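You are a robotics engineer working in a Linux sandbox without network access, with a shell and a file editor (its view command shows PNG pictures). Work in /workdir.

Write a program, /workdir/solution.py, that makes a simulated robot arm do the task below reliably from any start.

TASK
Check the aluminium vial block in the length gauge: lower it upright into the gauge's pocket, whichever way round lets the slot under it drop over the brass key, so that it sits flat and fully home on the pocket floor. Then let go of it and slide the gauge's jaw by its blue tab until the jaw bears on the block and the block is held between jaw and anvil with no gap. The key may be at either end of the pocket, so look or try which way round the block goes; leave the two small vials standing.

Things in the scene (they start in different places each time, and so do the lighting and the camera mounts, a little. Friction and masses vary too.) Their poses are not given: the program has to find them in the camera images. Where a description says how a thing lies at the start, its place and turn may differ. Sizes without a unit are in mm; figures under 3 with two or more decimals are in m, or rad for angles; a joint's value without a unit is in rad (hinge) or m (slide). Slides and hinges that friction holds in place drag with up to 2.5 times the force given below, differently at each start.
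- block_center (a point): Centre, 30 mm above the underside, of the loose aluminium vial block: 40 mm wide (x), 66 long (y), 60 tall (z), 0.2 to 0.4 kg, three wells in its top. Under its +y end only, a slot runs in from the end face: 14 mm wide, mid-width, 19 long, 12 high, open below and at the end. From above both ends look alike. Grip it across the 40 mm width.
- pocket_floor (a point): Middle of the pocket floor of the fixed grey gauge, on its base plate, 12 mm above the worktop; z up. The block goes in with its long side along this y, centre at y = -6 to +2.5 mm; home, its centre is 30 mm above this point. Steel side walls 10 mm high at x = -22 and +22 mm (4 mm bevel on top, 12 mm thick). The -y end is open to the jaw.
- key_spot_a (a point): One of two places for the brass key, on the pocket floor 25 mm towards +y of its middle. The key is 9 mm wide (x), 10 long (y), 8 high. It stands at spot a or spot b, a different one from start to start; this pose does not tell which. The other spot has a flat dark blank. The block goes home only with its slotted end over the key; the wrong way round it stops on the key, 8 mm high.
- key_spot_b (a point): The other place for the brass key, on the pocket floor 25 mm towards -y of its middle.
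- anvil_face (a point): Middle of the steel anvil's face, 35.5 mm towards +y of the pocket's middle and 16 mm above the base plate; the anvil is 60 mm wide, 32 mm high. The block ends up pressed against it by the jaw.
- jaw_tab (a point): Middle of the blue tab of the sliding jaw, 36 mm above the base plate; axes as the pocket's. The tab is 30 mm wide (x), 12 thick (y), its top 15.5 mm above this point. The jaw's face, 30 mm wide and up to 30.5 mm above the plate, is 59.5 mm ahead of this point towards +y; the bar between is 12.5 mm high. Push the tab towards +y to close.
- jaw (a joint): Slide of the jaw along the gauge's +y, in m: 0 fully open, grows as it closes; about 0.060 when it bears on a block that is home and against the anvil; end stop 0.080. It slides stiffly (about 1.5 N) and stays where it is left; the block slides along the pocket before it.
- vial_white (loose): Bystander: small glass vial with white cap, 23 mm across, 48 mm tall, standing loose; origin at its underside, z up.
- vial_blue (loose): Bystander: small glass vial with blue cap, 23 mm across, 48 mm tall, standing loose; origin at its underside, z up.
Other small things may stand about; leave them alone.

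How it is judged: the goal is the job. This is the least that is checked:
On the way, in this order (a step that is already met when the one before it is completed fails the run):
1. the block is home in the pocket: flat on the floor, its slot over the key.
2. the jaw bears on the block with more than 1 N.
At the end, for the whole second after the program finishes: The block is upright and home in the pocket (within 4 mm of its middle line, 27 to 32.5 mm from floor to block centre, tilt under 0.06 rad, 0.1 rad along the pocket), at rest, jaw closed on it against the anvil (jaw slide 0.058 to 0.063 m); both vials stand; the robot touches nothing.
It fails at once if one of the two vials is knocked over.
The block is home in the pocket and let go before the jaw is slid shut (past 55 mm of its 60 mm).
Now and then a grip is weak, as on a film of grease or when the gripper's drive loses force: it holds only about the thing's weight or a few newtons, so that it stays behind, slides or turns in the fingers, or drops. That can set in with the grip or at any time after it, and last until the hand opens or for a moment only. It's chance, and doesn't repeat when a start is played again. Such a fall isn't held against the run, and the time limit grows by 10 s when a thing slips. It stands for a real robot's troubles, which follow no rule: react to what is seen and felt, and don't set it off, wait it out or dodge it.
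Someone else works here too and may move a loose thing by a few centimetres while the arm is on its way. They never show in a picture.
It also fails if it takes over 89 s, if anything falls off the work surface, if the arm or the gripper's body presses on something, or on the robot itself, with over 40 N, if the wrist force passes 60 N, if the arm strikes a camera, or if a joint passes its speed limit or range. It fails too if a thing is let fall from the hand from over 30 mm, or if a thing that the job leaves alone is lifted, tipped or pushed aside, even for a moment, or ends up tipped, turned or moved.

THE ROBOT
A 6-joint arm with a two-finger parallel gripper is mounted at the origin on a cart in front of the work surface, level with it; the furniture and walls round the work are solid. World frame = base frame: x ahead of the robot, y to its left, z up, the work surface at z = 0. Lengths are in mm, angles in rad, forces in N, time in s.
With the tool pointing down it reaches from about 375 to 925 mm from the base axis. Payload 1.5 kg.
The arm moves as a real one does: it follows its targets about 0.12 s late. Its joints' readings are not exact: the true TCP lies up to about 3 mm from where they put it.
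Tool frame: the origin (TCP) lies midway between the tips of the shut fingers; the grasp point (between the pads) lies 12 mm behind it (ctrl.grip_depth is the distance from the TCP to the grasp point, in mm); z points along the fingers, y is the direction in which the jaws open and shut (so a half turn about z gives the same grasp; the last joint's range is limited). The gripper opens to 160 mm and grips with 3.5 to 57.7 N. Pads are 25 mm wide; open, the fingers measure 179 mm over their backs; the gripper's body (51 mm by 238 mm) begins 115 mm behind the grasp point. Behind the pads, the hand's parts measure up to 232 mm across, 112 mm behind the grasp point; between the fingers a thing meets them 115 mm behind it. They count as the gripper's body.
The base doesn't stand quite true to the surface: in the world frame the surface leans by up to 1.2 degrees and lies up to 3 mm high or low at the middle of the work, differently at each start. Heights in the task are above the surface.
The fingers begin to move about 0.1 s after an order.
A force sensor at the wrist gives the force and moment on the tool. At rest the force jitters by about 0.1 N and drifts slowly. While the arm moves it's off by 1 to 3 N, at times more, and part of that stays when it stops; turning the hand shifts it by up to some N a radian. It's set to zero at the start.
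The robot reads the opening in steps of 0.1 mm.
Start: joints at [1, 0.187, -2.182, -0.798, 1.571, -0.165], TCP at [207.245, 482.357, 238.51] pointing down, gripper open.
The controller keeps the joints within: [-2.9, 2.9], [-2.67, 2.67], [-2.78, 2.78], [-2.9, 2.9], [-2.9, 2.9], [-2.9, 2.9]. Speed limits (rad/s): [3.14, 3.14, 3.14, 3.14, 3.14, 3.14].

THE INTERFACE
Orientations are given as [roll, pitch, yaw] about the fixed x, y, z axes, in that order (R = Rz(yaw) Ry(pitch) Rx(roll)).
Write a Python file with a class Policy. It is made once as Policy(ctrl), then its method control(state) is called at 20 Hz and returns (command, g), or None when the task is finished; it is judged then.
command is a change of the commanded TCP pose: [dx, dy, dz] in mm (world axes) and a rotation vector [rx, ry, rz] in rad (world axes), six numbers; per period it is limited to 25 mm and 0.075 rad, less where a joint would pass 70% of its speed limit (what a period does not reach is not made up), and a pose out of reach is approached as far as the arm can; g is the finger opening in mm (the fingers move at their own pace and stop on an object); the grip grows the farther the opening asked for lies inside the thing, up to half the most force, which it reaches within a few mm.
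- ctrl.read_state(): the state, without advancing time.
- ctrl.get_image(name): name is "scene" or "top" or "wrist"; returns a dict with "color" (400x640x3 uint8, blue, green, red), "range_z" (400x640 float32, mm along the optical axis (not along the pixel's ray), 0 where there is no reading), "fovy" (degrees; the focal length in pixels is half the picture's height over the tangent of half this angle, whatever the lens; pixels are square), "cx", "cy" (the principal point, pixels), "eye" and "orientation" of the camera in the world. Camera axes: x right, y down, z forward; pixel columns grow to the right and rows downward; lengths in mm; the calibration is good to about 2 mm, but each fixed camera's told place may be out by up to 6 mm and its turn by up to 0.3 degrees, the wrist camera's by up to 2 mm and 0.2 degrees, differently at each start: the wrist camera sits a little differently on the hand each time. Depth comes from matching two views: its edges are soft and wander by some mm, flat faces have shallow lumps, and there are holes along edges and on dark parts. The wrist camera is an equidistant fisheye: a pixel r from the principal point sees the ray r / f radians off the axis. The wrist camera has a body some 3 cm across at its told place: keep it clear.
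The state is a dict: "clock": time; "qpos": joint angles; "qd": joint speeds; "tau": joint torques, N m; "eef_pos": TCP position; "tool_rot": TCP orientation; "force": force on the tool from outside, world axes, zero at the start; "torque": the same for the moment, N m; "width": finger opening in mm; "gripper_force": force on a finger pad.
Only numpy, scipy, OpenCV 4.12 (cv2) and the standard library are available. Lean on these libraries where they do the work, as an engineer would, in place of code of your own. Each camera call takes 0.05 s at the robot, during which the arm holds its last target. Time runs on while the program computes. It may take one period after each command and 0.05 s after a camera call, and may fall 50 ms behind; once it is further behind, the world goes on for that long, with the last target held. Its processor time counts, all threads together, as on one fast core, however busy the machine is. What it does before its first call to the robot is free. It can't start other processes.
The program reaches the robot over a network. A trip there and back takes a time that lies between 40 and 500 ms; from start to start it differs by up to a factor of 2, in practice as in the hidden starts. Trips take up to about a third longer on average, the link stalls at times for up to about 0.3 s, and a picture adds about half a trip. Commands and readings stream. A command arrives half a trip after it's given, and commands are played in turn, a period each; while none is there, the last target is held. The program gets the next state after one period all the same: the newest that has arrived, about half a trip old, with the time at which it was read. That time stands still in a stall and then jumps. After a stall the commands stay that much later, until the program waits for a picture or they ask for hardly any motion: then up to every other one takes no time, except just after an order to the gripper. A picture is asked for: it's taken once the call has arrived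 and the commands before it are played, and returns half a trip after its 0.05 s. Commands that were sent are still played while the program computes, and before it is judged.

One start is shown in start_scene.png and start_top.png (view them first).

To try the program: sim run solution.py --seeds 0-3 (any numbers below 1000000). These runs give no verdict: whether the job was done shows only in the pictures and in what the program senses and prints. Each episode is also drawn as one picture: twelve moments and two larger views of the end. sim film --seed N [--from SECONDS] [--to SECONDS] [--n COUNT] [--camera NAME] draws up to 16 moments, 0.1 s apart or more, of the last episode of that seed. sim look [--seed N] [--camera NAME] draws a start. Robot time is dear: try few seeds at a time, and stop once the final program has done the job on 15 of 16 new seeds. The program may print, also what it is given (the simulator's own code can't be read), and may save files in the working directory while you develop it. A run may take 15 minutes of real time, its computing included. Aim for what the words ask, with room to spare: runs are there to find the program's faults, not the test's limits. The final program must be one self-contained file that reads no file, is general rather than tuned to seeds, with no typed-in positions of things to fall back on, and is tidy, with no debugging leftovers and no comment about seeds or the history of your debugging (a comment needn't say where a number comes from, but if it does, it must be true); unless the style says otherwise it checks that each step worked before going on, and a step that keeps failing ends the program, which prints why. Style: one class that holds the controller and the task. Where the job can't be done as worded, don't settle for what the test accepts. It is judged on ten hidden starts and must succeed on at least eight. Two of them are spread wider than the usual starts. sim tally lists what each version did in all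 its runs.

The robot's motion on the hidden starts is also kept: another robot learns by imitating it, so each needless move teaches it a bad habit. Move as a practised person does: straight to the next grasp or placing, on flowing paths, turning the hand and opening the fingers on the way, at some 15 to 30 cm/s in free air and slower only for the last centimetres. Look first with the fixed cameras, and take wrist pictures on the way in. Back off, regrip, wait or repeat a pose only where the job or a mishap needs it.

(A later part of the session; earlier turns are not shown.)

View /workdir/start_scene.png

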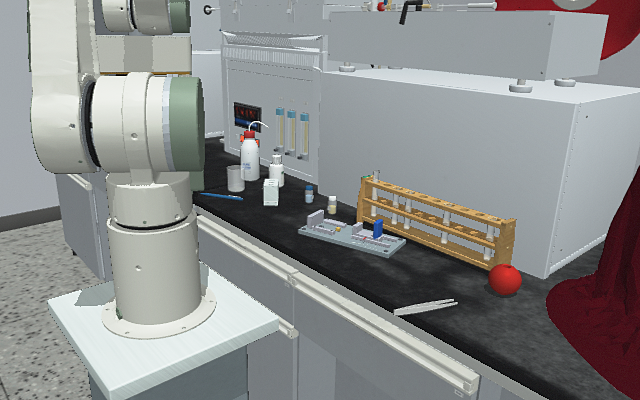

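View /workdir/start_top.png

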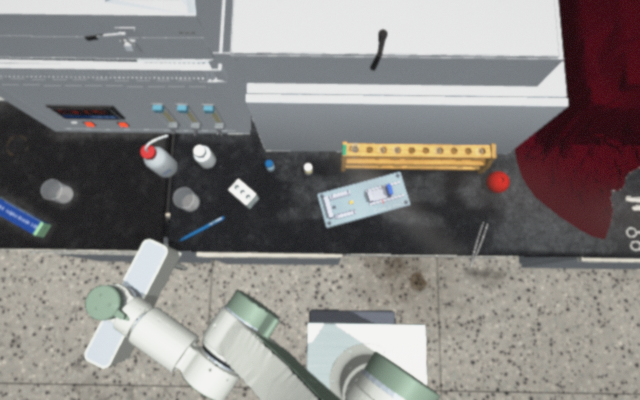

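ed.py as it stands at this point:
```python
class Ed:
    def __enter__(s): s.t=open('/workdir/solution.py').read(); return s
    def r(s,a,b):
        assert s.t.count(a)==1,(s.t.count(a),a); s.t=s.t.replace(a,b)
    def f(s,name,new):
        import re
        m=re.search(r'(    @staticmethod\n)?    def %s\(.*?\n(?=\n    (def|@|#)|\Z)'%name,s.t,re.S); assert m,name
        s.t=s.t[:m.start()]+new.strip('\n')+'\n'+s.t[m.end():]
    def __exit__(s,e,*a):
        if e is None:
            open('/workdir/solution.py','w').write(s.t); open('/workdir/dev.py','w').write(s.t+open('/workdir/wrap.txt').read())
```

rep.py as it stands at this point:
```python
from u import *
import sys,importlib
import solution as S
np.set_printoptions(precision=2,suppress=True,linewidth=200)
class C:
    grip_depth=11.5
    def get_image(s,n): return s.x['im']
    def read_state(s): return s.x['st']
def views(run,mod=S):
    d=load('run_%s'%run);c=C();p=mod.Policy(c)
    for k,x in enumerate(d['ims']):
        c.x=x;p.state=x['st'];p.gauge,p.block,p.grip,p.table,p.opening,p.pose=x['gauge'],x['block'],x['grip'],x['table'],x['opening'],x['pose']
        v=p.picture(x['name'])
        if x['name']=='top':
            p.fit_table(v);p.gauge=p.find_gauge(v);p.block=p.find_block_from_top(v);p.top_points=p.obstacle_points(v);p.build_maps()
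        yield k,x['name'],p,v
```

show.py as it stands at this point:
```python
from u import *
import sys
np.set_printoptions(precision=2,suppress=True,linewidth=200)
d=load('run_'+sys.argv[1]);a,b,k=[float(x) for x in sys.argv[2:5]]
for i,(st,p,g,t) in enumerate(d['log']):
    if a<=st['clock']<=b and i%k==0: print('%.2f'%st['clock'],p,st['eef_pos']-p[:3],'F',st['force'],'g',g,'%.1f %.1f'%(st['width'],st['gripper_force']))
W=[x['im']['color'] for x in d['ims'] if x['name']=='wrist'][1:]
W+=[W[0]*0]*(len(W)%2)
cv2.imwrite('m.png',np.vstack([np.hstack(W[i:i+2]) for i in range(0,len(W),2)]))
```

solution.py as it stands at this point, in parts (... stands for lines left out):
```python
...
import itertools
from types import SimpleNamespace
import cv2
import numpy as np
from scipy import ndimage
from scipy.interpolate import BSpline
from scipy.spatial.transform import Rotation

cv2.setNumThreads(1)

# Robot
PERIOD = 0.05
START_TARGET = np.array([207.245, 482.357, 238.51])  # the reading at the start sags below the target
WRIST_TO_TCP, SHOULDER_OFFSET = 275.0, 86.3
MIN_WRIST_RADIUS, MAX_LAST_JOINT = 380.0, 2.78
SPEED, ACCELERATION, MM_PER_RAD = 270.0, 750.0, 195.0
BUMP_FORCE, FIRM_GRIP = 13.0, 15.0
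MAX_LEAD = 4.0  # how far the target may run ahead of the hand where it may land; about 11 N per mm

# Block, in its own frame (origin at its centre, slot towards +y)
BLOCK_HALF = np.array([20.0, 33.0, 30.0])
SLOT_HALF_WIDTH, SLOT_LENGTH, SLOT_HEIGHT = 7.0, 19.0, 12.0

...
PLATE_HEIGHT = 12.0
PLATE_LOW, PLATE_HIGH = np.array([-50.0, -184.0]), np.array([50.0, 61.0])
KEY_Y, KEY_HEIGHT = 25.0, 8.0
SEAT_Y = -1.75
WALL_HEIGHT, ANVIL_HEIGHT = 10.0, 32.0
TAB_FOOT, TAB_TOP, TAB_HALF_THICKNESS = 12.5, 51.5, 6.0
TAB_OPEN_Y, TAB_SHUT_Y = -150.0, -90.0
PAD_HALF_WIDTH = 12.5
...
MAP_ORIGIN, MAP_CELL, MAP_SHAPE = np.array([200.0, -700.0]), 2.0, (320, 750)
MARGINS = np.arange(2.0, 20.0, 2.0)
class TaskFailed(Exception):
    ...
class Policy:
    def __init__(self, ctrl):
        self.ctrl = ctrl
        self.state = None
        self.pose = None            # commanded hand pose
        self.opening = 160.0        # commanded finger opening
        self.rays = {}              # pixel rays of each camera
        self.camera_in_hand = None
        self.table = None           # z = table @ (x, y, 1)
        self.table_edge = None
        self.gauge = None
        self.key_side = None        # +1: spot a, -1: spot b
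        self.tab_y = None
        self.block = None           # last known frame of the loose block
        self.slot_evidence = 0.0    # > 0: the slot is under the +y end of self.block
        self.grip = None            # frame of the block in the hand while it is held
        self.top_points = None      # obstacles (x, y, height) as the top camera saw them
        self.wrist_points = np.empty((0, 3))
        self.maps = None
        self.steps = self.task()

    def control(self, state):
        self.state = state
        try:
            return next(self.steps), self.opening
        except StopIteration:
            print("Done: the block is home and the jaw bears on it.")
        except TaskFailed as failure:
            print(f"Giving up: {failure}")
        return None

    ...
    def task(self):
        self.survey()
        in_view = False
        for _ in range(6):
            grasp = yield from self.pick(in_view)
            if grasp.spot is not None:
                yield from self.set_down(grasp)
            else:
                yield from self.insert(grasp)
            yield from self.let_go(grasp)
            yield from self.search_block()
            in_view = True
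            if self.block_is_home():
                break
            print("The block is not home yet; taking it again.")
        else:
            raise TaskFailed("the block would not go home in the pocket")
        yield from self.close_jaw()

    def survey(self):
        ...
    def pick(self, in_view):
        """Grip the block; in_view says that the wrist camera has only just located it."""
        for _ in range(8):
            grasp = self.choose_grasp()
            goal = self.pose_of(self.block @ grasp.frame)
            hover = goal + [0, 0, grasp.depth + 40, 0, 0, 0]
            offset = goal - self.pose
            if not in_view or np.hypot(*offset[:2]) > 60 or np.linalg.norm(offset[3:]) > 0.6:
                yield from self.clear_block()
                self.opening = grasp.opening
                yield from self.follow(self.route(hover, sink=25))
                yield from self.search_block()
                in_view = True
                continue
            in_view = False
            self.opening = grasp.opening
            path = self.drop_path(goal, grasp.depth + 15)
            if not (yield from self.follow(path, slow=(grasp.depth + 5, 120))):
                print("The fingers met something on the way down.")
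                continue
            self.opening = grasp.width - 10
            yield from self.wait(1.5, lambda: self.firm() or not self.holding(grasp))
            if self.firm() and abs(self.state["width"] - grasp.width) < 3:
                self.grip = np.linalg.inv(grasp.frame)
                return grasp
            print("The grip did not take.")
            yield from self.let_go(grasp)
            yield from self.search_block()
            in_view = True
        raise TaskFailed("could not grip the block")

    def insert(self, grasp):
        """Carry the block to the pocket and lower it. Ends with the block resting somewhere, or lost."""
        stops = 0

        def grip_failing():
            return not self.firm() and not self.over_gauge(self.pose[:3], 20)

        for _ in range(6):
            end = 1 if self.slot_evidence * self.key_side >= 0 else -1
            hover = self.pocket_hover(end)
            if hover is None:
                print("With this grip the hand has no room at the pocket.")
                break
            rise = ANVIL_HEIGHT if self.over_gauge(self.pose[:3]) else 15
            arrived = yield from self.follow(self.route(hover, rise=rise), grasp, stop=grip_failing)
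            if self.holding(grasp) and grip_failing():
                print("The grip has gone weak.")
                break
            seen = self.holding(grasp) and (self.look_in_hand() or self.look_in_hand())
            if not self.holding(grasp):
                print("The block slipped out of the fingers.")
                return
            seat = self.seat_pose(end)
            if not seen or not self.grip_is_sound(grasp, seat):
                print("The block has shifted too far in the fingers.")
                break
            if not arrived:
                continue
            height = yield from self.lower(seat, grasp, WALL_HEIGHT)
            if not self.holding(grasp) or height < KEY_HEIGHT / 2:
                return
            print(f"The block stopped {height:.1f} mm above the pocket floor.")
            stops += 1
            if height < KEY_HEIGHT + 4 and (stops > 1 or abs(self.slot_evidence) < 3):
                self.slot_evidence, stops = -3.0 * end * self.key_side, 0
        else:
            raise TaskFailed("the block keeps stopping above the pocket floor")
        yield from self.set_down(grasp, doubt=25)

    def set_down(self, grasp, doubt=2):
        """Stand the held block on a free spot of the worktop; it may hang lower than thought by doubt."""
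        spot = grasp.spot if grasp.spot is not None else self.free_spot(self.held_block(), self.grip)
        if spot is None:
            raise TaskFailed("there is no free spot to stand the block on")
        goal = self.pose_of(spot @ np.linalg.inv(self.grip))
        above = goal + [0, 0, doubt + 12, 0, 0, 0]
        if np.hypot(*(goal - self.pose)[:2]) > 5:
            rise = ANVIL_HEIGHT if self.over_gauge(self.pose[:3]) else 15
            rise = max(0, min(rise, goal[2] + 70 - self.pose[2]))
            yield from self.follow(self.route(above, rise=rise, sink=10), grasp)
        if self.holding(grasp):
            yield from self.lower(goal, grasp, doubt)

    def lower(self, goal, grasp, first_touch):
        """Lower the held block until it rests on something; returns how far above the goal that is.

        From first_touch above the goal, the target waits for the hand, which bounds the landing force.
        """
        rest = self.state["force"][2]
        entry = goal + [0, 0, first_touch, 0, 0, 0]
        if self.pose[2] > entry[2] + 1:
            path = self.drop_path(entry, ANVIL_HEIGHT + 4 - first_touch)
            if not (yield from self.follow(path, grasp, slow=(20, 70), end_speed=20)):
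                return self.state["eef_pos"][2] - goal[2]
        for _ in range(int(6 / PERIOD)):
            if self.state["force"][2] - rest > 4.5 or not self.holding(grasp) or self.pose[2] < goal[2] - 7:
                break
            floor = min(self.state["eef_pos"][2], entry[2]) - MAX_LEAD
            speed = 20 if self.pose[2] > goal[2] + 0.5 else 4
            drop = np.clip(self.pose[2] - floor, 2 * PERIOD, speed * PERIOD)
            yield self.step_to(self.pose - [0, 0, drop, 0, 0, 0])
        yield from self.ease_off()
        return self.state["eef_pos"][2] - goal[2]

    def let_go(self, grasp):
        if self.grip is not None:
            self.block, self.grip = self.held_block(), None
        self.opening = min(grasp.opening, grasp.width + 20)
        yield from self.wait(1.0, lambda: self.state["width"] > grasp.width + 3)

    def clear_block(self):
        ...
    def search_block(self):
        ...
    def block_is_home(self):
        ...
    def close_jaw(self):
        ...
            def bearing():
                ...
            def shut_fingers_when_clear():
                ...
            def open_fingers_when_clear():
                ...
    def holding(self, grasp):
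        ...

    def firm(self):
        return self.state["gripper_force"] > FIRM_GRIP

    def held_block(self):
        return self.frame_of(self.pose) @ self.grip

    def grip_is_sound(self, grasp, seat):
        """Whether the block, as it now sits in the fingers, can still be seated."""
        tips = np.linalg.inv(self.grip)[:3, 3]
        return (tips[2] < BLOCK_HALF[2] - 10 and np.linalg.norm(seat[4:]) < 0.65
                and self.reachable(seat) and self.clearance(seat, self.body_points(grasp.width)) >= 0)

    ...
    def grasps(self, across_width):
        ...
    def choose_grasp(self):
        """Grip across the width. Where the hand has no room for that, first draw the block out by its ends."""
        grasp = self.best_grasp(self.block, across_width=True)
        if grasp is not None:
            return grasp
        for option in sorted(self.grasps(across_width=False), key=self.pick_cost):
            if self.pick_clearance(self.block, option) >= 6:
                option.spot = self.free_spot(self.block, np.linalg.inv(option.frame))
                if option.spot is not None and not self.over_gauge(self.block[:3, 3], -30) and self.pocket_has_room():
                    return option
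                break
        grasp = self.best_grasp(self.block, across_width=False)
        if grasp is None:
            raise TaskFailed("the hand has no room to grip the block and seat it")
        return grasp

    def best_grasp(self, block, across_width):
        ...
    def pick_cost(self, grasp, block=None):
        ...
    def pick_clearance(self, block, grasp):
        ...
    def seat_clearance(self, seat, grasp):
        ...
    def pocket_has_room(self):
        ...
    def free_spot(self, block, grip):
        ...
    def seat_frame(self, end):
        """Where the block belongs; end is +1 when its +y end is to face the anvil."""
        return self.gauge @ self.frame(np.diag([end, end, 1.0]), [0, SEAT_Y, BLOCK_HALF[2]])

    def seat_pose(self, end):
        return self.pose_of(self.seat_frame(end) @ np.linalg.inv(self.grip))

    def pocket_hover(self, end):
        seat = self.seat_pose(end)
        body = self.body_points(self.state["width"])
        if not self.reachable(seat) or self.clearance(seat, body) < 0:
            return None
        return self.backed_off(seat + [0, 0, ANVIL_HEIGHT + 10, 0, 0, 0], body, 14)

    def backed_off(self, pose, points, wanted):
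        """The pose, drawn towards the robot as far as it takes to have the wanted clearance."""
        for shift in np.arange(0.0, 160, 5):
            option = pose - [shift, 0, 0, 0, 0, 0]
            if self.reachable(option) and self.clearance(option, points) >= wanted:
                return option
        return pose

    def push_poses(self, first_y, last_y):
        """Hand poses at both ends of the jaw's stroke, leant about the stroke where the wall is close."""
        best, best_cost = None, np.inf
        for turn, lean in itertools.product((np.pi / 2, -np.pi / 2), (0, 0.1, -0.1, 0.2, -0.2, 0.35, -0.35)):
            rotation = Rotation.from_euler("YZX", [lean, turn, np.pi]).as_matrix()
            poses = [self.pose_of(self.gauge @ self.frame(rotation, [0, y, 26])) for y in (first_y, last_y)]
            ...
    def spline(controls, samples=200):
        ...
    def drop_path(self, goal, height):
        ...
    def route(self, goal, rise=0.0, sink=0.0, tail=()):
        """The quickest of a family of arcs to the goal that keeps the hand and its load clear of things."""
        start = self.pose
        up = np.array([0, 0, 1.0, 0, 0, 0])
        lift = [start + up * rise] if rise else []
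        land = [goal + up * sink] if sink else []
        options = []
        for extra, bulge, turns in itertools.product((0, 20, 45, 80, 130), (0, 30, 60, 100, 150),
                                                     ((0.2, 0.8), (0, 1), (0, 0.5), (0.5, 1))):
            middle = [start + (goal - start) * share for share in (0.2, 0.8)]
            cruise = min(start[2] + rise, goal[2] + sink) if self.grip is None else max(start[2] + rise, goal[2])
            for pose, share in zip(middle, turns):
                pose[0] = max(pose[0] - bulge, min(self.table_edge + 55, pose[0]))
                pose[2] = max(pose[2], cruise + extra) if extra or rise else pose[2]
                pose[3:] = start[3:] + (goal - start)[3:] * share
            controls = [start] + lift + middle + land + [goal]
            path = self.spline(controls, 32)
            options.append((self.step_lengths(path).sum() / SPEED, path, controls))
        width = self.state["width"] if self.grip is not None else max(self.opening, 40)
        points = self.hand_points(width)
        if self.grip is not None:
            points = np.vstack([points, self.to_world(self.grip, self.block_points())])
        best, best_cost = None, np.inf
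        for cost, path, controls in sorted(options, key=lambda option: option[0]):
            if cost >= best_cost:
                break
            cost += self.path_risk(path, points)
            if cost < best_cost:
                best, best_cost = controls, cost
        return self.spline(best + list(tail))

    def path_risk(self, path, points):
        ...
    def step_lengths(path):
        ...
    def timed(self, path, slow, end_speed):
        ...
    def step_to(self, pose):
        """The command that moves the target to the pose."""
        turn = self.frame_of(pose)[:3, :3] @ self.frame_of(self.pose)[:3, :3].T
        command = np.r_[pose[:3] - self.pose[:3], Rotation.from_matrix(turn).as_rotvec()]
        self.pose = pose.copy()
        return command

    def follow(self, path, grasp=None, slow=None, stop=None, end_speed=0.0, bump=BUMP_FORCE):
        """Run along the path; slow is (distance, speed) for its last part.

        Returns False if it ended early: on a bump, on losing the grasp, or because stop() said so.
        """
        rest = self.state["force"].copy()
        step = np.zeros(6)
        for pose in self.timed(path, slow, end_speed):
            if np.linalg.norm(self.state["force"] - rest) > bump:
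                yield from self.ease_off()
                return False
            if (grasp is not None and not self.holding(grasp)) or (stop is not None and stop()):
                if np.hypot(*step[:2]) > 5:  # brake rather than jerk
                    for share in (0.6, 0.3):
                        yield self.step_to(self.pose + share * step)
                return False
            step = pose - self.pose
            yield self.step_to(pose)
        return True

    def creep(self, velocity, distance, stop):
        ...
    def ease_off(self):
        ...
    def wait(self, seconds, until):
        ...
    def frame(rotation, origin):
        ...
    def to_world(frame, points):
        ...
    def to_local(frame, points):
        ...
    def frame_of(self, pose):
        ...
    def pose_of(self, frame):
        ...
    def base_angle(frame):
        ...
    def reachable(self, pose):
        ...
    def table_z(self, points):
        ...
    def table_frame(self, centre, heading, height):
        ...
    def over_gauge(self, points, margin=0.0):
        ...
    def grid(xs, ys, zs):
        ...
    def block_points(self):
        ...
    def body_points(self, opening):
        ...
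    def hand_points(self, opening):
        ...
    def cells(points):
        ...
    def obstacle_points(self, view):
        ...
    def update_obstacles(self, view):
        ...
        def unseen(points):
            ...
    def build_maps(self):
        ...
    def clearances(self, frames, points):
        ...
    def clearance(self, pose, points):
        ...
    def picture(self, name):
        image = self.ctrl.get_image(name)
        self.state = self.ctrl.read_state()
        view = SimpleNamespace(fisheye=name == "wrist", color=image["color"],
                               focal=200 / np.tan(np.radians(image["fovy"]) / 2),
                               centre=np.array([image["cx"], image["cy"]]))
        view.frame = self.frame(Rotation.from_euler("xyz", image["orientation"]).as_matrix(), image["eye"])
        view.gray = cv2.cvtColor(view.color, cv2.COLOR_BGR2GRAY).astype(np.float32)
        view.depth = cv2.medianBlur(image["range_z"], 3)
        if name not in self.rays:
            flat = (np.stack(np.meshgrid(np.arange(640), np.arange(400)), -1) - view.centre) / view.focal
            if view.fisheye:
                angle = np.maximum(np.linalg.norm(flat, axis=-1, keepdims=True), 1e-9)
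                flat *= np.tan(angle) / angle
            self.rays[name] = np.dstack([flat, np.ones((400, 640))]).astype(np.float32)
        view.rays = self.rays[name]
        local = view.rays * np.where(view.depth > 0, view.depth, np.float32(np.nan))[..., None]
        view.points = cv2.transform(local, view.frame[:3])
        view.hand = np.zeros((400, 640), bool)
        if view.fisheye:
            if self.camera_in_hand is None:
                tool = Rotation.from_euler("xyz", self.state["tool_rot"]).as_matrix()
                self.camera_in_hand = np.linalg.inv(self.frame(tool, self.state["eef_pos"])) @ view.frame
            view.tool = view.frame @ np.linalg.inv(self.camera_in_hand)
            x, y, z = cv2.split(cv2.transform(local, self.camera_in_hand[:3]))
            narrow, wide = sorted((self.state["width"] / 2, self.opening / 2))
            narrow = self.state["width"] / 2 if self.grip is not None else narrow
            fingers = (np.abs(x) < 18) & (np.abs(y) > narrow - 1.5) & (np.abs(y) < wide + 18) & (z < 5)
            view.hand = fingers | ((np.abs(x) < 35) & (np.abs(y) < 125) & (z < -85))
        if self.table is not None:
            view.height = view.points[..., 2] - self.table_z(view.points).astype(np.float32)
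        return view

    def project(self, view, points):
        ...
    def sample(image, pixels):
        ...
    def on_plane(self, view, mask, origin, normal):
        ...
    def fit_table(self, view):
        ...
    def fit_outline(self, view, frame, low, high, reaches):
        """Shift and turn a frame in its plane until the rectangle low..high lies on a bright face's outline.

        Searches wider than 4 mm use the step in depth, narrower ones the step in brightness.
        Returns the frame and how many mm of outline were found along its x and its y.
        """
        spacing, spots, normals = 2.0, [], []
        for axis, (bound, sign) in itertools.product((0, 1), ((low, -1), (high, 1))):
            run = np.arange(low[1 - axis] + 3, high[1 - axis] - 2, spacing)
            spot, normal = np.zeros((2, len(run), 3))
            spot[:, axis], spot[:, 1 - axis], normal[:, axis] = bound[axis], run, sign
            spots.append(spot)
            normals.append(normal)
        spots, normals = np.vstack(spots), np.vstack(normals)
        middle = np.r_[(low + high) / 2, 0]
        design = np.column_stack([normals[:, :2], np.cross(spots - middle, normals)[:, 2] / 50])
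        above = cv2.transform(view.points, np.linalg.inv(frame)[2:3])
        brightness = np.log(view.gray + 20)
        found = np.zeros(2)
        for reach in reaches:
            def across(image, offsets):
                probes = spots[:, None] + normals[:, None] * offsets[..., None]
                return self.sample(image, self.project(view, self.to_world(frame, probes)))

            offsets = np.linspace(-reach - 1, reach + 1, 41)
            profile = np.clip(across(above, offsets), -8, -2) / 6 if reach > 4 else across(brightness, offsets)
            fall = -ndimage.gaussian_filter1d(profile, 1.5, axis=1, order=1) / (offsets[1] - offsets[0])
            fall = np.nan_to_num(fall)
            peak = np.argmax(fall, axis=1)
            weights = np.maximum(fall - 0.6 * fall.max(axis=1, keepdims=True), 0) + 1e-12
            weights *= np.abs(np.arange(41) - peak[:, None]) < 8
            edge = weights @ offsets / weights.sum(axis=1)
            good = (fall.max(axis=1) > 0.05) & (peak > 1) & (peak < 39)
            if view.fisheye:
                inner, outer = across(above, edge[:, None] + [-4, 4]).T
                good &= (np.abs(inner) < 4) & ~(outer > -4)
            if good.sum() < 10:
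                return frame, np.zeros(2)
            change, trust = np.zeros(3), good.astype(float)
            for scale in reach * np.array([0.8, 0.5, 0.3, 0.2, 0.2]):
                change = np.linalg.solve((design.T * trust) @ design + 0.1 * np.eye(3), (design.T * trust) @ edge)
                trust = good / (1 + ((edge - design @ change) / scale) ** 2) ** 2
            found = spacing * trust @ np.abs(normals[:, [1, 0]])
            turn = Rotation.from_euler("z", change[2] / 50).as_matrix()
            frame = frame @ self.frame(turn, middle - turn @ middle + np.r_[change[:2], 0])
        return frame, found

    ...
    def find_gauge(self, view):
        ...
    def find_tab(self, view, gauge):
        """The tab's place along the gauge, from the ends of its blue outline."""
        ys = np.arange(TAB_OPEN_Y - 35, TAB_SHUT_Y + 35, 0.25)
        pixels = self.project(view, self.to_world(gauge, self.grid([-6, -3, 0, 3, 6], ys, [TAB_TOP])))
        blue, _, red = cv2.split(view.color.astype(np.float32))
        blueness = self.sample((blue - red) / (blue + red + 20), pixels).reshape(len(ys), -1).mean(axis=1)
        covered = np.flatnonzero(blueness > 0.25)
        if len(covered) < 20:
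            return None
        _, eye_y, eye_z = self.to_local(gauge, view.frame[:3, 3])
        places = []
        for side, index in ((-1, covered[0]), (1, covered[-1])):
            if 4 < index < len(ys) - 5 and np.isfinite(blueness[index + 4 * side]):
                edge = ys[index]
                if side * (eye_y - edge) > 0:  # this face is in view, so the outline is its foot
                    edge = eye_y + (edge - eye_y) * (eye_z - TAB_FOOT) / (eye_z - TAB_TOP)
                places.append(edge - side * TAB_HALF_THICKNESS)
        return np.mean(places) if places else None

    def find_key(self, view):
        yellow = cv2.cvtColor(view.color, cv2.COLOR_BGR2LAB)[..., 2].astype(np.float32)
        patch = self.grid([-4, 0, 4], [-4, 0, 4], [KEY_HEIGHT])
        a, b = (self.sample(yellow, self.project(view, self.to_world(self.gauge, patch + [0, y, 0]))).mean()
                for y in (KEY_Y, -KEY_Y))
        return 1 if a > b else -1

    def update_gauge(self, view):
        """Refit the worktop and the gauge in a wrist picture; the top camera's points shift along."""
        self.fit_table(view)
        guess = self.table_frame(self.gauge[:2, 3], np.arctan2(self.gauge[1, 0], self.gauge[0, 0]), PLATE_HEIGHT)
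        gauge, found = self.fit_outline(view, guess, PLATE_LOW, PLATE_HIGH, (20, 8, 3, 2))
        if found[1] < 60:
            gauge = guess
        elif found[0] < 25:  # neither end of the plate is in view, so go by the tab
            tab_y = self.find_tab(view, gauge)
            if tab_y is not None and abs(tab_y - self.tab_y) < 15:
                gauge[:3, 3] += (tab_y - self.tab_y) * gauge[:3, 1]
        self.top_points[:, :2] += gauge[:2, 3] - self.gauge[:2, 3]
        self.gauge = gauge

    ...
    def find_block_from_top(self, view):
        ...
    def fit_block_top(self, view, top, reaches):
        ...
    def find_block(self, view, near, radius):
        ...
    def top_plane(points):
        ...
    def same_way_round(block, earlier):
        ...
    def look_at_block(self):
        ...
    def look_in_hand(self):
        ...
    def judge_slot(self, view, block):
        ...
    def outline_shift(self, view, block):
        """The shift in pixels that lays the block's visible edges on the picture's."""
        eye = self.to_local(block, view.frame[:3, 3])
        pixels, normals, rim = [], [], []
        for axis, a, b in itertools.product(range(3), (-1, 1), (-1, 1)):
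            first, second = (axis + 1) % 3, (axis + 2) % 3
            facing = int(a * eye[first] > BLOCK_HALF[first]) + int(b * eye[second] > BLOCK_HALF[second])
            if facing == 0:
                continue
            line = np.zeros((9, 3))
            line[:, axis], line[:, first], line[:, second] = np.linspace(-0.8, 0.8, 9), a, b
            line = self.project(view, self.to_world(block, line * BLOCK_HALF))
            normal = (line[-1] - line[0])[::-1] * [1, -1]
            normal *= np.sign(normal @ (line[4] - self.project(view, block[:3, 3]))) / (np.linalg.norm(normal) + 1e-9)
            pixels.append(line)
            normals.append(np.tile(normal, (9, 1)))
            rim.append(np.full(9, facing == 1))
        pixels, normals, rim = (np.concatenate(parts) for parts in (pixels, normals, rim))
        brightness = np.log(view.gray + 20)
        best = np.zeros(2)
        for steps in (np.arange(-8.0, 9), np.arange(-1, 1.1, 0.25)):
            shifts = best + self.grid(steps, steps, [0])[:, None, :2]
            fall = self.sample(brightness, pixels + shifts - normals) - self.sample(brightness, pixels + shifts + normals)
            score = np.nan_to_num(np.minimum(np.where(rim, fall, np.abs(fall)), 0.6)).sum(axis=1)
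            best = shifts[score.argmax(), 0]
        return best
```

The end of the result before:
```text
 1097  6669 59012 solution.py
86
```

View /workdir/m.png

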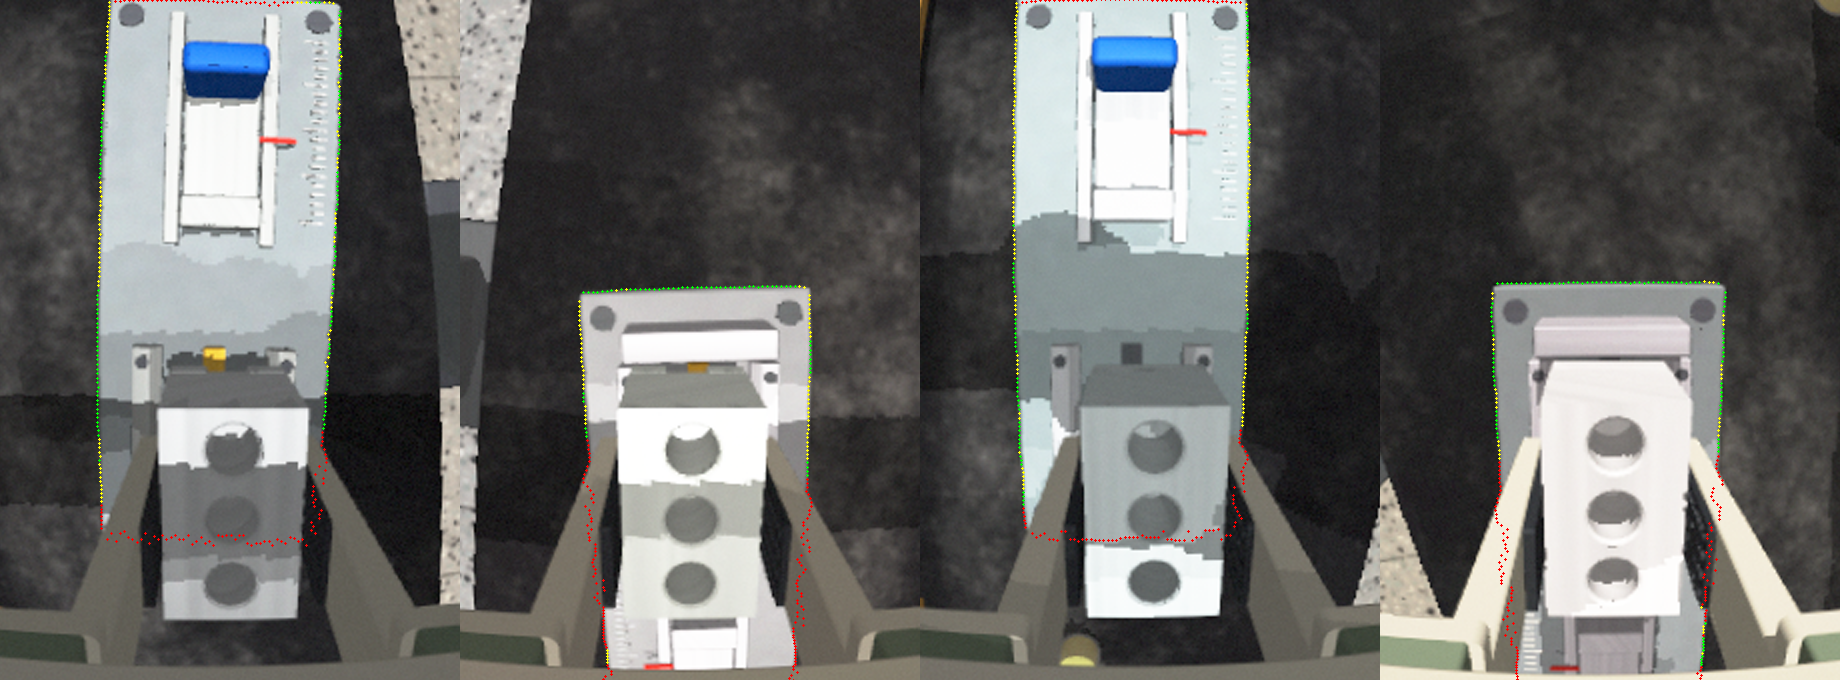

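```bash
cd /workdir; python3 - <<'E'
from ed import Ed
with Ed() as e:
    e.r('''        brightness = np.log(view.gray + 20)
        found = np.zeros(2)''','''        brightness = np.sqrt(view.gray) / 5
        found = np.zeros(2)''')
    e.r("for scale in reach * np.array([0.8, 0.5, 0.3, 0.2, 0.2]):","for scale in np.maximum(reach * np.array([0.8, 0.5, 0.3, 0.2, 0.2]), 1.5):")
    e.r('''        elif found[0] < 25:  # neither end of the plate is in view, so go by the tab
            tab_y = self.find_tab(view, gauge)
            if tab_y is not None and abs(tab_y - self.tab_y) < 15:
                gauge[:3, 3] += (tab_y - self.tab_y) * gauge[:3, 1]
''','''        elif found[0] < 25:  # neither end of the plate is in view
            gauge[:3, 3] += self.to_local(gauge, guess[:3, 3])[1] * gauge[:3, 1]
''')
    e.r("if found[1] < 60:","if found[1] < 45:")
    e.f("pocket_hover",'''
    def pocket_hover(self, end):
        """The pose above the pocket for a last look, leant just enough to show an end of the plate."""
        seat = self.seat_pose(end)
        body = self.body_points(self.state["width"])
        if not self.reachable(seat) or self.clearance(seat, body) < 0:
            return None
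        ends = self.to_world(self.gauge, np.array([[0, PLATE_LOW[1] - 16, 0], [0, PLATE_HIGH[1] + 16, 0]]))
        for lean in (0, 0.04, 0.08, 0.12):
            hover = seat + [0, 0, ANVIL_HEIGHT + 10 + 33 * lean, 0, 0, 0]
            hover[4:] -= lean * self.frame_of(seat)[:2, 1] * -1
            camera = self.to_local(self.frame_of(hover) @ self.camera_in_hand, ends)
            if np.any((camera[:, 1] < 0) & (np.arctan2(-camera[:, 1], camera[:, 2]) < WRIST_HALF_VIEW)):
                break
        return self.backed_off(hover, body, 14)
'''.replace("-= lean * self.frame_of(seat)[:2, 1] * -1","+= lean * self.frame_of(seat)[:2, 1]"))
    e.r("MIN_WRIST_RADIUS, MAX_LAST_JOINT","WRIST_HALF_VIEW = 0.63  # from the wrist camera's axis to the top of its picture\nMIN_WRIST_RADIUS, MAX_LAST_JOINT")
    e.r("places.append(edge - side * TAB_HALF_THICKNESS)","places.append(edge - side * (TAB_HALF_THICKNESS - 1))  # its edges are rounded")
E
python3 - <<'E'
from rep import *
for r in (15007,49322,50897,52998,0):
    for k,n,p,v in views(r):
        if n=='wrist' and k>2:
            g=p.gauge;p.update_gauge(v);print(r,k,p.gauge[:3,3],round(np.arctan2(p.gauge[1,0],p.gauge[0,0]),4),p.fit_outline(v,p.gauge,S.PLATE_LOW,S.PLATE_HIGH,(2,))[1],end=' ')
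            if p.grip is not None:
                for e in (1,-1):
                    h=p.pocket_hover(e);print(None if h is None else (h-p.seat_pose(e))[2:],end=' ')
            print()
E
python3 show.py 50897 3.5 7.3 2
```

View /workdir/m.png

```text
15007 3 [448.29 -32.55   9.45] -0.1595 [114.17 311.6 ] 
15007 4 [449.6  -32.61   9.93] -0.1563 [ 16.43 362.41] [45.96  0.   -0.12  0.02] [42.  0.  0.  0.] 
15007 5 [450.05 -30.71  10.15] -0.1576 [ 13.87 270.75] 
49322 3 [440.96 100.3   11.99] 0.1779 [103.27 318.51] 
49322 4 [441.55  98.31  12.26] 0.1802 [ 92.55 119.37] [45.96  0.   -0.12 -0.02] [42.  0.  0.  0.] 
49322 5 [441.33  98.28  12.28] 0.1754 [ 95.75 113.3 ] 
50897 3 [474.44 -54.96  10.81] 0.0987 [119.12 355.86] 
50897 4 [474.24 -55.83  11.24] 0.1018 [ 90.53 279.76] 
50897 5 [474.35 -55.73  11.24] 0.1009 [ 90.83 325.63] 
50897 6 [474.23 -54.97  10.98] 0.1013 [110.22 327.87] 
50897 7 [473.95 -55.03  11.14] 0.1013 [  0.   316.87] [45.96  0.   -0.12 -0.01] [42.  0.  0.  0.] 
50897 8 [473.77 -51.79  11.1 ] 0.0997 [  1.93 226.54] 
52998 3 [452.94  48.94  14.62] -0.2279 [ 97.12 432.89] 
52998 4 [448.62  50.5   15.36] -0.2247 [ 67.33 216.37] 
52998 5 [448.62  50.63  15.01] -0.225 [0. 0.] 
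52998 6 [451.46  49.54  15.61] -0.229 [ 93.87 161.91] [45.96  0.   -0.12  0.03] [42.  0.  0.  0.] 
52998 7 [451.41  49.61  15.83] -0.2285 [ 95.23 144.87] 
0 3 [467.55  51.75  14.2 ] -0.0708 [112.55 265.97] 
0 4 [467.68  51.46  14.41] -0.0693 [131.89 392.07] 
0 5 [467.15  51.88  15.32] -0.0675 [ 88.74 339.26] [45.96  0.   -0.12  0.01] [42.  0.  0.  0.] 
0 6 [467.29  51.86  15.41] -0.0699 [ 15.65 259.1 ] 
0 7 [467.06  50.76  15.79] -0.0704 [ 92.78 327.71] 
3.56 [423.72 143.95  41.85  -0.26  -0.     0.01] [ 2.23  0.14 33.52] F [ 0.09 -0.11  0.39] g 76.0 76.0 0.0
3.65 [423.72 143.95  30.54  -0.26  -0.     0.01] [ 0.81  0.06 30.86] F [-0.29 -0.05 -0.37] g 76.0 76.0 0.0
3.75 [423.72 143.95  20.86  -0.26  -0.     0.01] [ 0.62  0.04 28.8 ] F [ 0.28  0.61 -0.06] g 76.0 76.0 0.0
3.85 [423.72 143.95  17.52  -0.26  -0.     0.01] [ 0.36  0.03 20.8 ] F [-0.3   0.52  0.5 ] g 76.0 76.0 0.0
3.95 [423.72 143.95  17.52  -0.26  -0.     0.01] [0.4  0.03 9.6 ] F [0.46 0.81 0.01] g 30.0 76.0 0.0
4.03 [423.72 143.95  17.52  -0.26  -0.     0.01] [-0.42 -0.14  2.04] F [ 0.44  0.57 -0.74] g 30.0 76.0 0.0
4.15 [423.72 143.95  17.52  -0.26  -0.     0.01] [-0.39 -0.06 -0.63] F [ 0.1   0.12 -0.15] g 30.0 72.7 0.0
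4.26 [423.72 143.95  17.52  -0.26  -0.     0.01] [0.6  0.08 0.25] F [0.12 0.19 0.18] g 30.0 54.0 0.0
4.35 [423.71 143.93  18.44  -0.26  -0.     0.01] [ 0.77  0.02 -0.45] F [ 0.5   0.11 -0.64] g 30.0 39.9 28.8
4.46 [423.13 142.77  25.66  -0.27  -0.     0.01] [ 1.34  1.2  -7.66] F [ 0.21  0.06 -0.19] g 30.0 39.9 28.8
4.55 [420.56 137.55  39.13  -0.3   -0.     0.01] [  3.86   6.45 -21.13] F [ 0.65  0.15 -1.87] g 30.0 39.9 23.0
4.66 [415.28 126.87  57.67  -0.36  -0.     0.01] [  7.66  17.14 -37.24] F [ 0.27  0.96 -2.86] g 30.0 39.9 18.5
4.69 [410.48 111.71  74.86  -0.45  -0.     0.01] [ 11.8   32.18 -52.07] F [ 0.52  1.46 -3.12] g 30.0 39.9 18.5
4.69 [410.48  90.3   85.61  -0.58  -0.     0.01] [ 11.8   53.58 -62.82] F [ 0.52  1.46 -3.12] g 30.0 39.9 18.5
4.69 [413.8   67.6   90.45  -0.72  -0.     0.01] [  8.49  76.29 -67.66] F [ 0.52  1.46 -3.12] g 30.0 39.9 18.5
5.06 [418.87  44.89  91.81  -0.86  -0.     0.01] [  0.41  89.07 -42.74] F [0.99 1.59 2.06] g 30.0 39.9 18.5
5.14 [425.65  22.18  91.13  -1.    -0.     0.01] [-11.66 107.58 -40.29] F [-0.24  2.96 -4.88] g 30.0 39.8 18.5
5.23 [428.96  11.96  90.66  -1.06  -0.     0.01] [-18.8  106.02 -24.27] F [-0.12  1.27  0.19] g 30.0 33.4 0.0
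5.35 [428.96  11.96  90.66  -1.06  -0.     0.01] [-18.6   83.5   -7.25] F [-0.11  0.76  0.86] g 60.0 30.3 0.0
5.45 [428.96  11.96  90.66  -1.06  -0.     0.01] [-15.62  60.84  -0.73] F [-0.02  0.73  0.66] g 60.0 30.1 0.0
5.54 [428.96  11.96  90.66  -1.06  -0.     0.01] [-12.61  39.95   0.63] F [-0.02  0.76  1.09] g 60.0 30.1 0.0
5.66 [428.96  11.96  90.66  -1.06  -0.     0.01] [-5.73 13.93  0.25] F [-0.08 -0.88 -0.09] g 60.0 29.9 0.0
5.75 [428.96  11.96  90.66  -1.06  -0.     0.01] [-1.58  2.01 -0.06] F [ 1.04 -1.45  0.22] g 60.0 29.9 0.0
5.85 [428.96  11.96  90.66  -1.06  -0.     0.01] [-1.23  0.15 -0.4 ] F [ 0.2   0.18 -0.25] g 60.0 41.0 0.0
6.42 [428.96  11.96  94.03  -1.06  -0.     0.01] [-0.13  0.17 -3.42] F [0.1  0.5  0.17] g 60.0 60.0 0.0
6.51 [428.96  11.96 104.14  -1.06  -0.     0.01] [ -0.09   0.18 -13.53] F [-0.08  0.7   0.13] g 60.0 60.0 0.0
6.62 [428.96  11.96 120.58  -1.06  -0.     0.01] [ -1.24   0.26 -29.87] F [ 0.12 -0.05 -0.71] g 60.0 60.0 0.0
6.71 [428.96  11.96 134.07  -1.06  -0.     0.01] [ -2.08   0.45 -38.96] F [ 0.02  0.64 -1.48] g 60.0 60.0 0.0
6.83 [428.96  11.96 140.81  -1.06  -0.     0.01] [ -2.17   0.37 -32.13] F [-0.46 -0.05 -1.12] g 60.0 60.0 0.0
6.92 [428.98  11.97 141.13  -1.06  -0.     0.01] [ -0.82   0.39 -16.74] F [0.37 0.49 0.25] g 110.0 60.0 0.0
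7.03 [429.05  12.   139.29  -1.06   0.     0.  ] [ 0.73  0.04 -1.26] F [0.6  0.14 0.99] g 110.0 60.0 0.0
```

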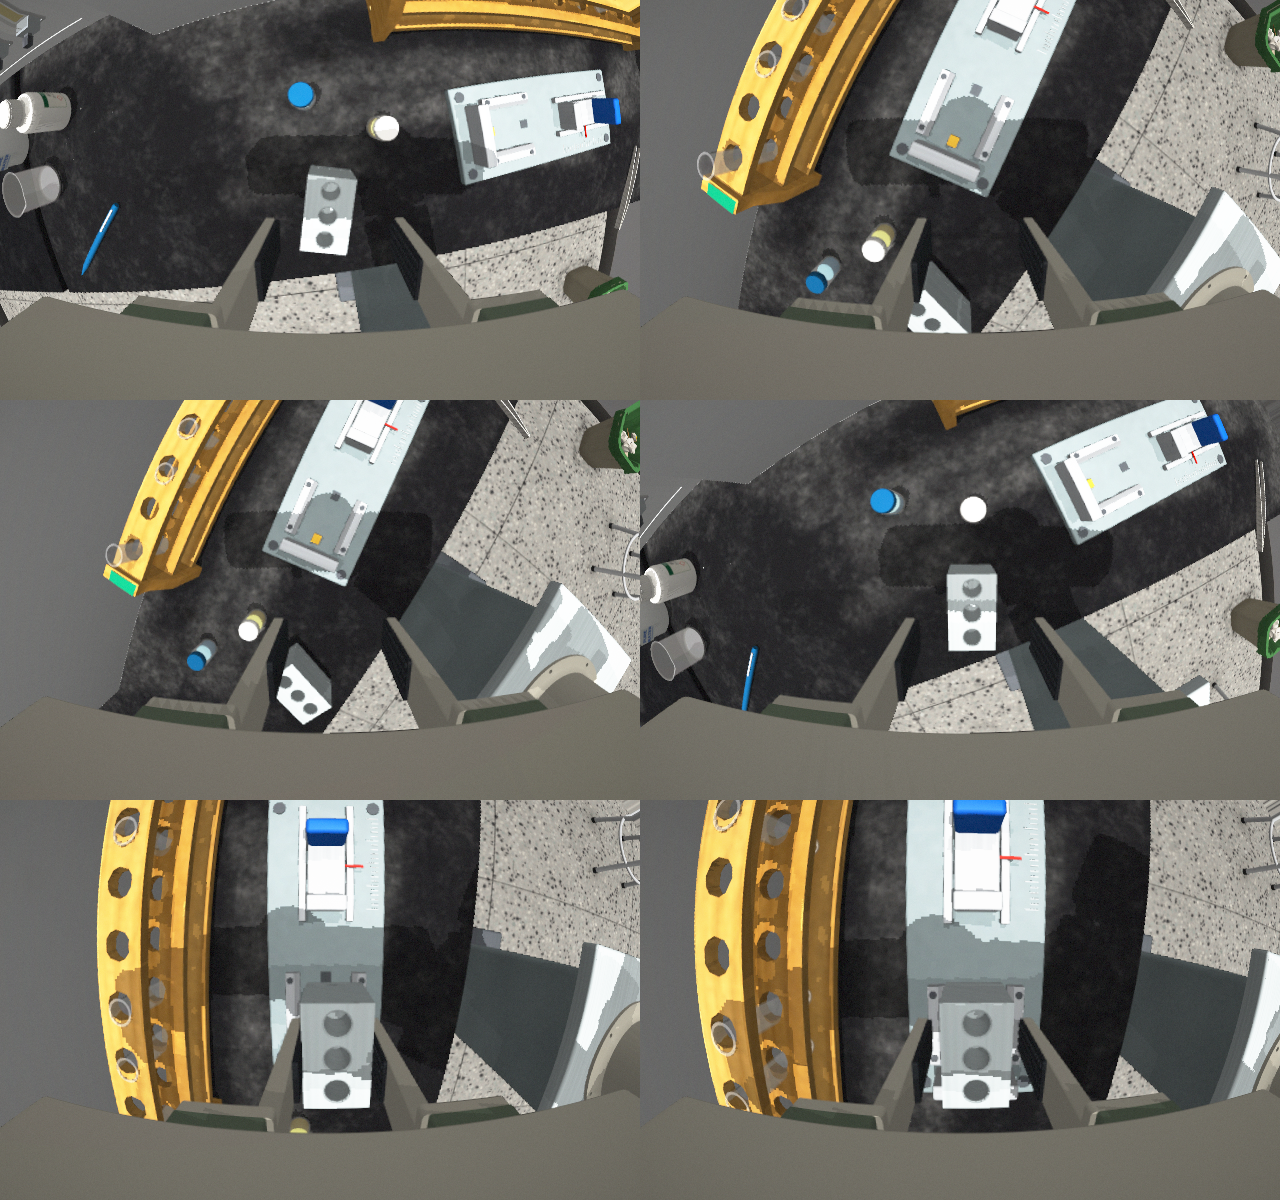

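```bash
cd /workdir; python3 - <<'E'
from ed import Ed
with Ed() as e:
    e.r("PLATE_LOW[1] - 16, 0], [0, PLATE_HIGH[1] + 16","PLATE_LOW[1] - 12, 0], [0, PLATE_HIGH[1] + 12")
    e.r("13.0, 15.0","13.0, 22.0")
    e.r("(0, 20, 45, 80, 130)","(0, 8, 22, 45, 80, 130)")
    e.r("""        self.state = state
        try:""","""        self.state = state
        if self.grip is not None and self.holding():
            self.block = self.sensed_tool() @ self.grip
        try:""")
    e.r("        self.grip = None            # frame","        self.grasp = None           # the grasp in use\n        self.grip = None            # frame")
    e.r("last known frame of the loose block","last known frame of the block")
    e.r('''            grasp = yield from self.pick(in_view)
            if grasp.spot is not None:
                yield from self.set_down(grasp)
            else:
                yield from self.insert(grasp)
''','''            yield from self.pick(in_view)
            if self.grasp.spot is not None:
                yield from self.set_down(self.grasp.spot)
            else:
                yield from self.insert()
''')
    e.r("            grasp = self.choose_grasp()\n","            grasp = self.grasp = self.choose_grasp()\n")
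    e.r("                return grasp\n            print(\"The grip did","                return\n            print(\"The grip did")
    e.f("let_go",'''
    def let_go(self):
        self.grip = None
        self.opening = min(self.grasp.opening, self.grasp.width + 20)
        yield from self.wait(1.0, lambda: self.state["width"] > self.grasp.width + 3)
''')
    e.f("holding",'''
    def holding(self):
        return self.state["width"] > self.grasp.width - 3

    def lost_block(self):
        return self.grip is not None and not self.holding()
''')
    e.f("held_block",'''
    def sensed_tool(self):
        return self.frame(Rotation.from_euler("xyz", self.state["tool_rot"]).as_matrix(), self.state["eef_pos"])
''')
    e.r('''                tool = Rotation.from_euler("xyz", self.state["tool_rot"]).as_matrix()
                self.camera_in_hand = np.linalg.inv(self.frame(tool, self.state["eef_pos"])) @ view.frame''','''                self.camera_in_hand = np.linalg.inv(self.sensed_tool()) @ view.frame''')
    e.r("(grasp is not None and not self.holding(grasp))","self.lost_block()")
    e.r("def follow(self, path, grasp=None, ","def follow(self, path, ")
    e.r("def set_down(self, grasp, doubt=2):","def set_down(self, spot, doubt=2):")
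    e.r("        spot = grasp.spot if grasp.spot is not None else self.free_spot(self.held_block(), self.grip)\n","")
    e.r("self.set_down(grasp, doubt=25)","self.set_down(self.free_spot(self.frame_of(self.pose) @ self.grip, self.grip), doubt=25)")
    e.r("self.body_points(grasp.width)) >= 0","self.body_points(self.grasp.width)) >= 0")
    for a,b in (("self.holding(grasp)","self.holding()"),("self.let_go(grasp)","self.let_go()"),("insert(self, grasp)","insert(self)"),("), grasp, stop","), stop"),("grip_is_sound(grasp, ","grip_is_sound("),("grip_is_sound(self, grasp, ","grip_is_sound(self, "),("lower(seat, grasp, ","lower(seat, "),("lower(goal, grasp, ","lower(goal, "),("goal, grasp, first","goal, first"),("sink=10), grasp)","sink=10))"),("follow(path, grasp, ","follow(path, ")):
        assert a in e.t,a; e.t=e.t.replace(a,b)
    w=open('wrap.txt').read().replace("look_in_hand(s):","look_in_hand(s):").replace("print('   tab',r); return r","s.P('tab',r); return r")
    w=w[:w.index("    def update_gauge")]+'''    def update_gauge(s,v):
        Base.update_gauge(s,v); f=Base.fit_outline(s,v,s.gauge,PLATE_LOW,PLATE_HIGH,(2,))[1]; print('   found',f.round(),end=' ')
'''
    open('wrap.txt','w').write(w)
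E
grep -n "grasp" solution.py | sed -n 1,22p >/dev/null; sim run dev.py --seeds 9-12
```

```text
seed 9: ran (22.69 s, 0.88 s of it while the program computed)
  peaks (forces smoothed over 0.04 s; joint_speed as a share of its limit): {'wrist_N': 44.76, 'joint_speed': 0.36}; upsets: ['vial_block was moved 22 mm at 2.5 s']
  printed:
    0.1 tab -131.44703145370272
       slot -1.6   slot -7.90.7 grasp [566.23 251.72  35.91   1.8   -0.5   -0.1 ] 40.0 76.0 24.0 False room 10.0
       found [ 20. 150.]    slot -8.03.2 look True dB [-27.93 -11.6   -1.91] dG [-5.84  2.06 -2.95] in gauge [ 97.82 260.63  18.  ] yaw -0.065 tilt 0.000
    3.2 grasp [538.4  240.1   33.96   1.81  -0.49  -0.1 ] 40.0 76.0 24.0 False room 6.0
       found [ 14. 300.] 8.1 inhand True dgrip [-0.89  0.56  0.79] rot 0.000 dG [-1.44 -0.25  1.48] ev -17.5
    10.0 lowered -0.0 dF [1.16 1.17 5.47]
       found [  2. 239.] 10.5 look True dB [ 0.73  0.39 -0.08] dG [0.16 0.03 0.12] in gauge [ 1.42 -1.56 29.8 ] yaw 0.002 tilt 0.003
       found [ 93. 292.] 14.8 tab -82.33265795344523
    The jaw is -7.7 mm from shut; pushing again.
       found [ 93. 297.] 18.0 tab -87.47031383391075
    The jaw is -2.5 mm from shut; pushing again.
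       found [ 93. 298.] 21.3 tab -87.69310167673277
    Done: the block is home and the jaw bears on it.
    run 38497 compute [0.51, 0.15, 0.13, 0.08, 0.18, 0.05, 0.07]
seed 10: ran (14.79 s, 0.31 s of it while the program computed)
  peaks (forces smoothed over 0.04 s; joint_speed as a share of its limit): {'wrist_N': 23.24, 'joint_speed': 0.43}
  printed:
    0.2 tab -143.60300868052016
       slot -1.3   slot 0.00.8 grasp [422.93 229.66  29.85   2.05   0.23   0.13] 40.0 76.0 33.0 False room 18.0
       found [0. 0.]    slot 0.02.9 look True dB [-3.28 -2.52 -1.5 ] dG [ 0.    0.   -1.17] in gauge [-146.59  283.8    18.  ] yaw -0.723 tilt 0.000
    2.9 grasp [419.56 227.09  28.35   2.08   0.23   0.14] 40.0 76.0 33.0 False room 18.0
       found [94. 93.] 6.2 inhand True dgrip [-0.51 -1.8   0.2 ] rot 0.000 dG [-1.83 -1.13  0.87] ev -1.3
    7.9 lowered -0.1 dF [1.17 1.51 4.77]
       found [91. 92.] 8.5 look True dB [ 0.93  0.18 -0.  ] dG [-0.2  -0.23  0.07] in gauge [ 1.36 -1.08 29.85] yaw -0.006 tilt 0.004
       found [117. 359.] 13.4 tab -89.22601107523542
    Done: the block is home and the jaw bears on it.
    run 29505 compute [0.35, 0.08, 0.06, 0.21]
seed 11: ran (14.37 s, 0.47 s of it while the program computed)
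  peaks (forces smoothed over 0.04 s; joint_speed as a share of its limit): {'wrist_N': 17.51, 'joint_speed': 0.35}
  printed:
    0.1 tab -139.2487584490618
       slot 2.5   slot 0.00.7 grasp [417.52 141.04  13.78  -0.08  -0.01  -0.  ] 40.0 76.0 41.0 False room 18.0
       found [ 94. 388.]    slot 8.03.0 look True dB [ 4.47  1.92 -0.53] dG [ 6.52  4.5  -0.76] in gauge [-49.13 150.83  18.  ] yaw -1.349 tilt 0.000
    3.0 grasp [422.01 142.97  13.25  -0.06  -0.01  -0.01] 40.0 76.0 41.0 False room 18.0
       found [ 81. 332.] 6.6 inhand True dgrip [-0.39  0.4  -0.56] rot 0.000 dG [ 0.19 -1.92  0.09] ev 10.5
    8.2 lowered 0.6 dF [ 3.57  1.71 10.34]
       found [ 10. 282.] 8.7 look True dB [ 0.27  0.01 -0.02] dG [ 0.17 -0.05  0.51] in gauge [ 0.83 -1.68 30.03] yaw 0.006 tilt 0.002
       found [ 91. 298.] 13.0 tab -89.1725992178674
    Done: the block is home and the jaw bears on it.
    run 43369 compute [0.36, 0.09, 0.06, 0.19]
seed 12: ran (14.05 s, 0.51 s of it while the program computed)
  peaks (forces smoothed over 0.04 s; joint_speed as a share of its limit): {'wrist_N': 17.53, 'joint_speed': 0.34}
  printed:
    0.1 tab -129.2964907550298
       slot -0.2   slot -8.00.8 grasp [480.95 330.95  17.9    0.02  -0.01  -0.02] 40.0 76.0 41.0 False room 18.0
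       found [123. 368.]    slot -8.02.6 look True dB [-2.8  -2.04  1.34] dG [0.86 0.11 1.02] in gauge [-28.97 239.74  18.  ] yaw -1.374 tilt 0.000
    2.6 grasp [478.04 328.93  19.25   0.01  -0.01  -0.01] 40.0 76.0 41.0 False room 18.0
       found [ 94. 305.] 6.1 inhand True dgrip [ 0.06 -0.63  0.68] rot 0.000 dG [-0.69 -2.05  1.3 ] ev -16.2
    8.0 lowered -0.4 dF [2.01 1.55 4.64]
       found [ 17. 217.] 8.5 look True dB [ 0.66 -0.03 -0.  ] dG [ 0.16 -0.03  0.01] in gauge [ 1.18 -1.61 29.55] yaw -0.006 tilt 0.003
       found [ 91. 301.] 12.7 tab -90.03062976275629
    Done: the block is home and the jaw bears on it.
    run 35591 compute [0.46, 0.09, 0.06, 0.19]
seed 9 drawn, picture: /workdir/pics/film_35_9.png
seed 10 drawn, picture: /workdir/pics/film_35_10.png
seed 11 drawn, picture: /workdir/pics/film_35_11.png
seed 12 drawn, picture: /workdir/pics/film_35_12.png
4 run
```

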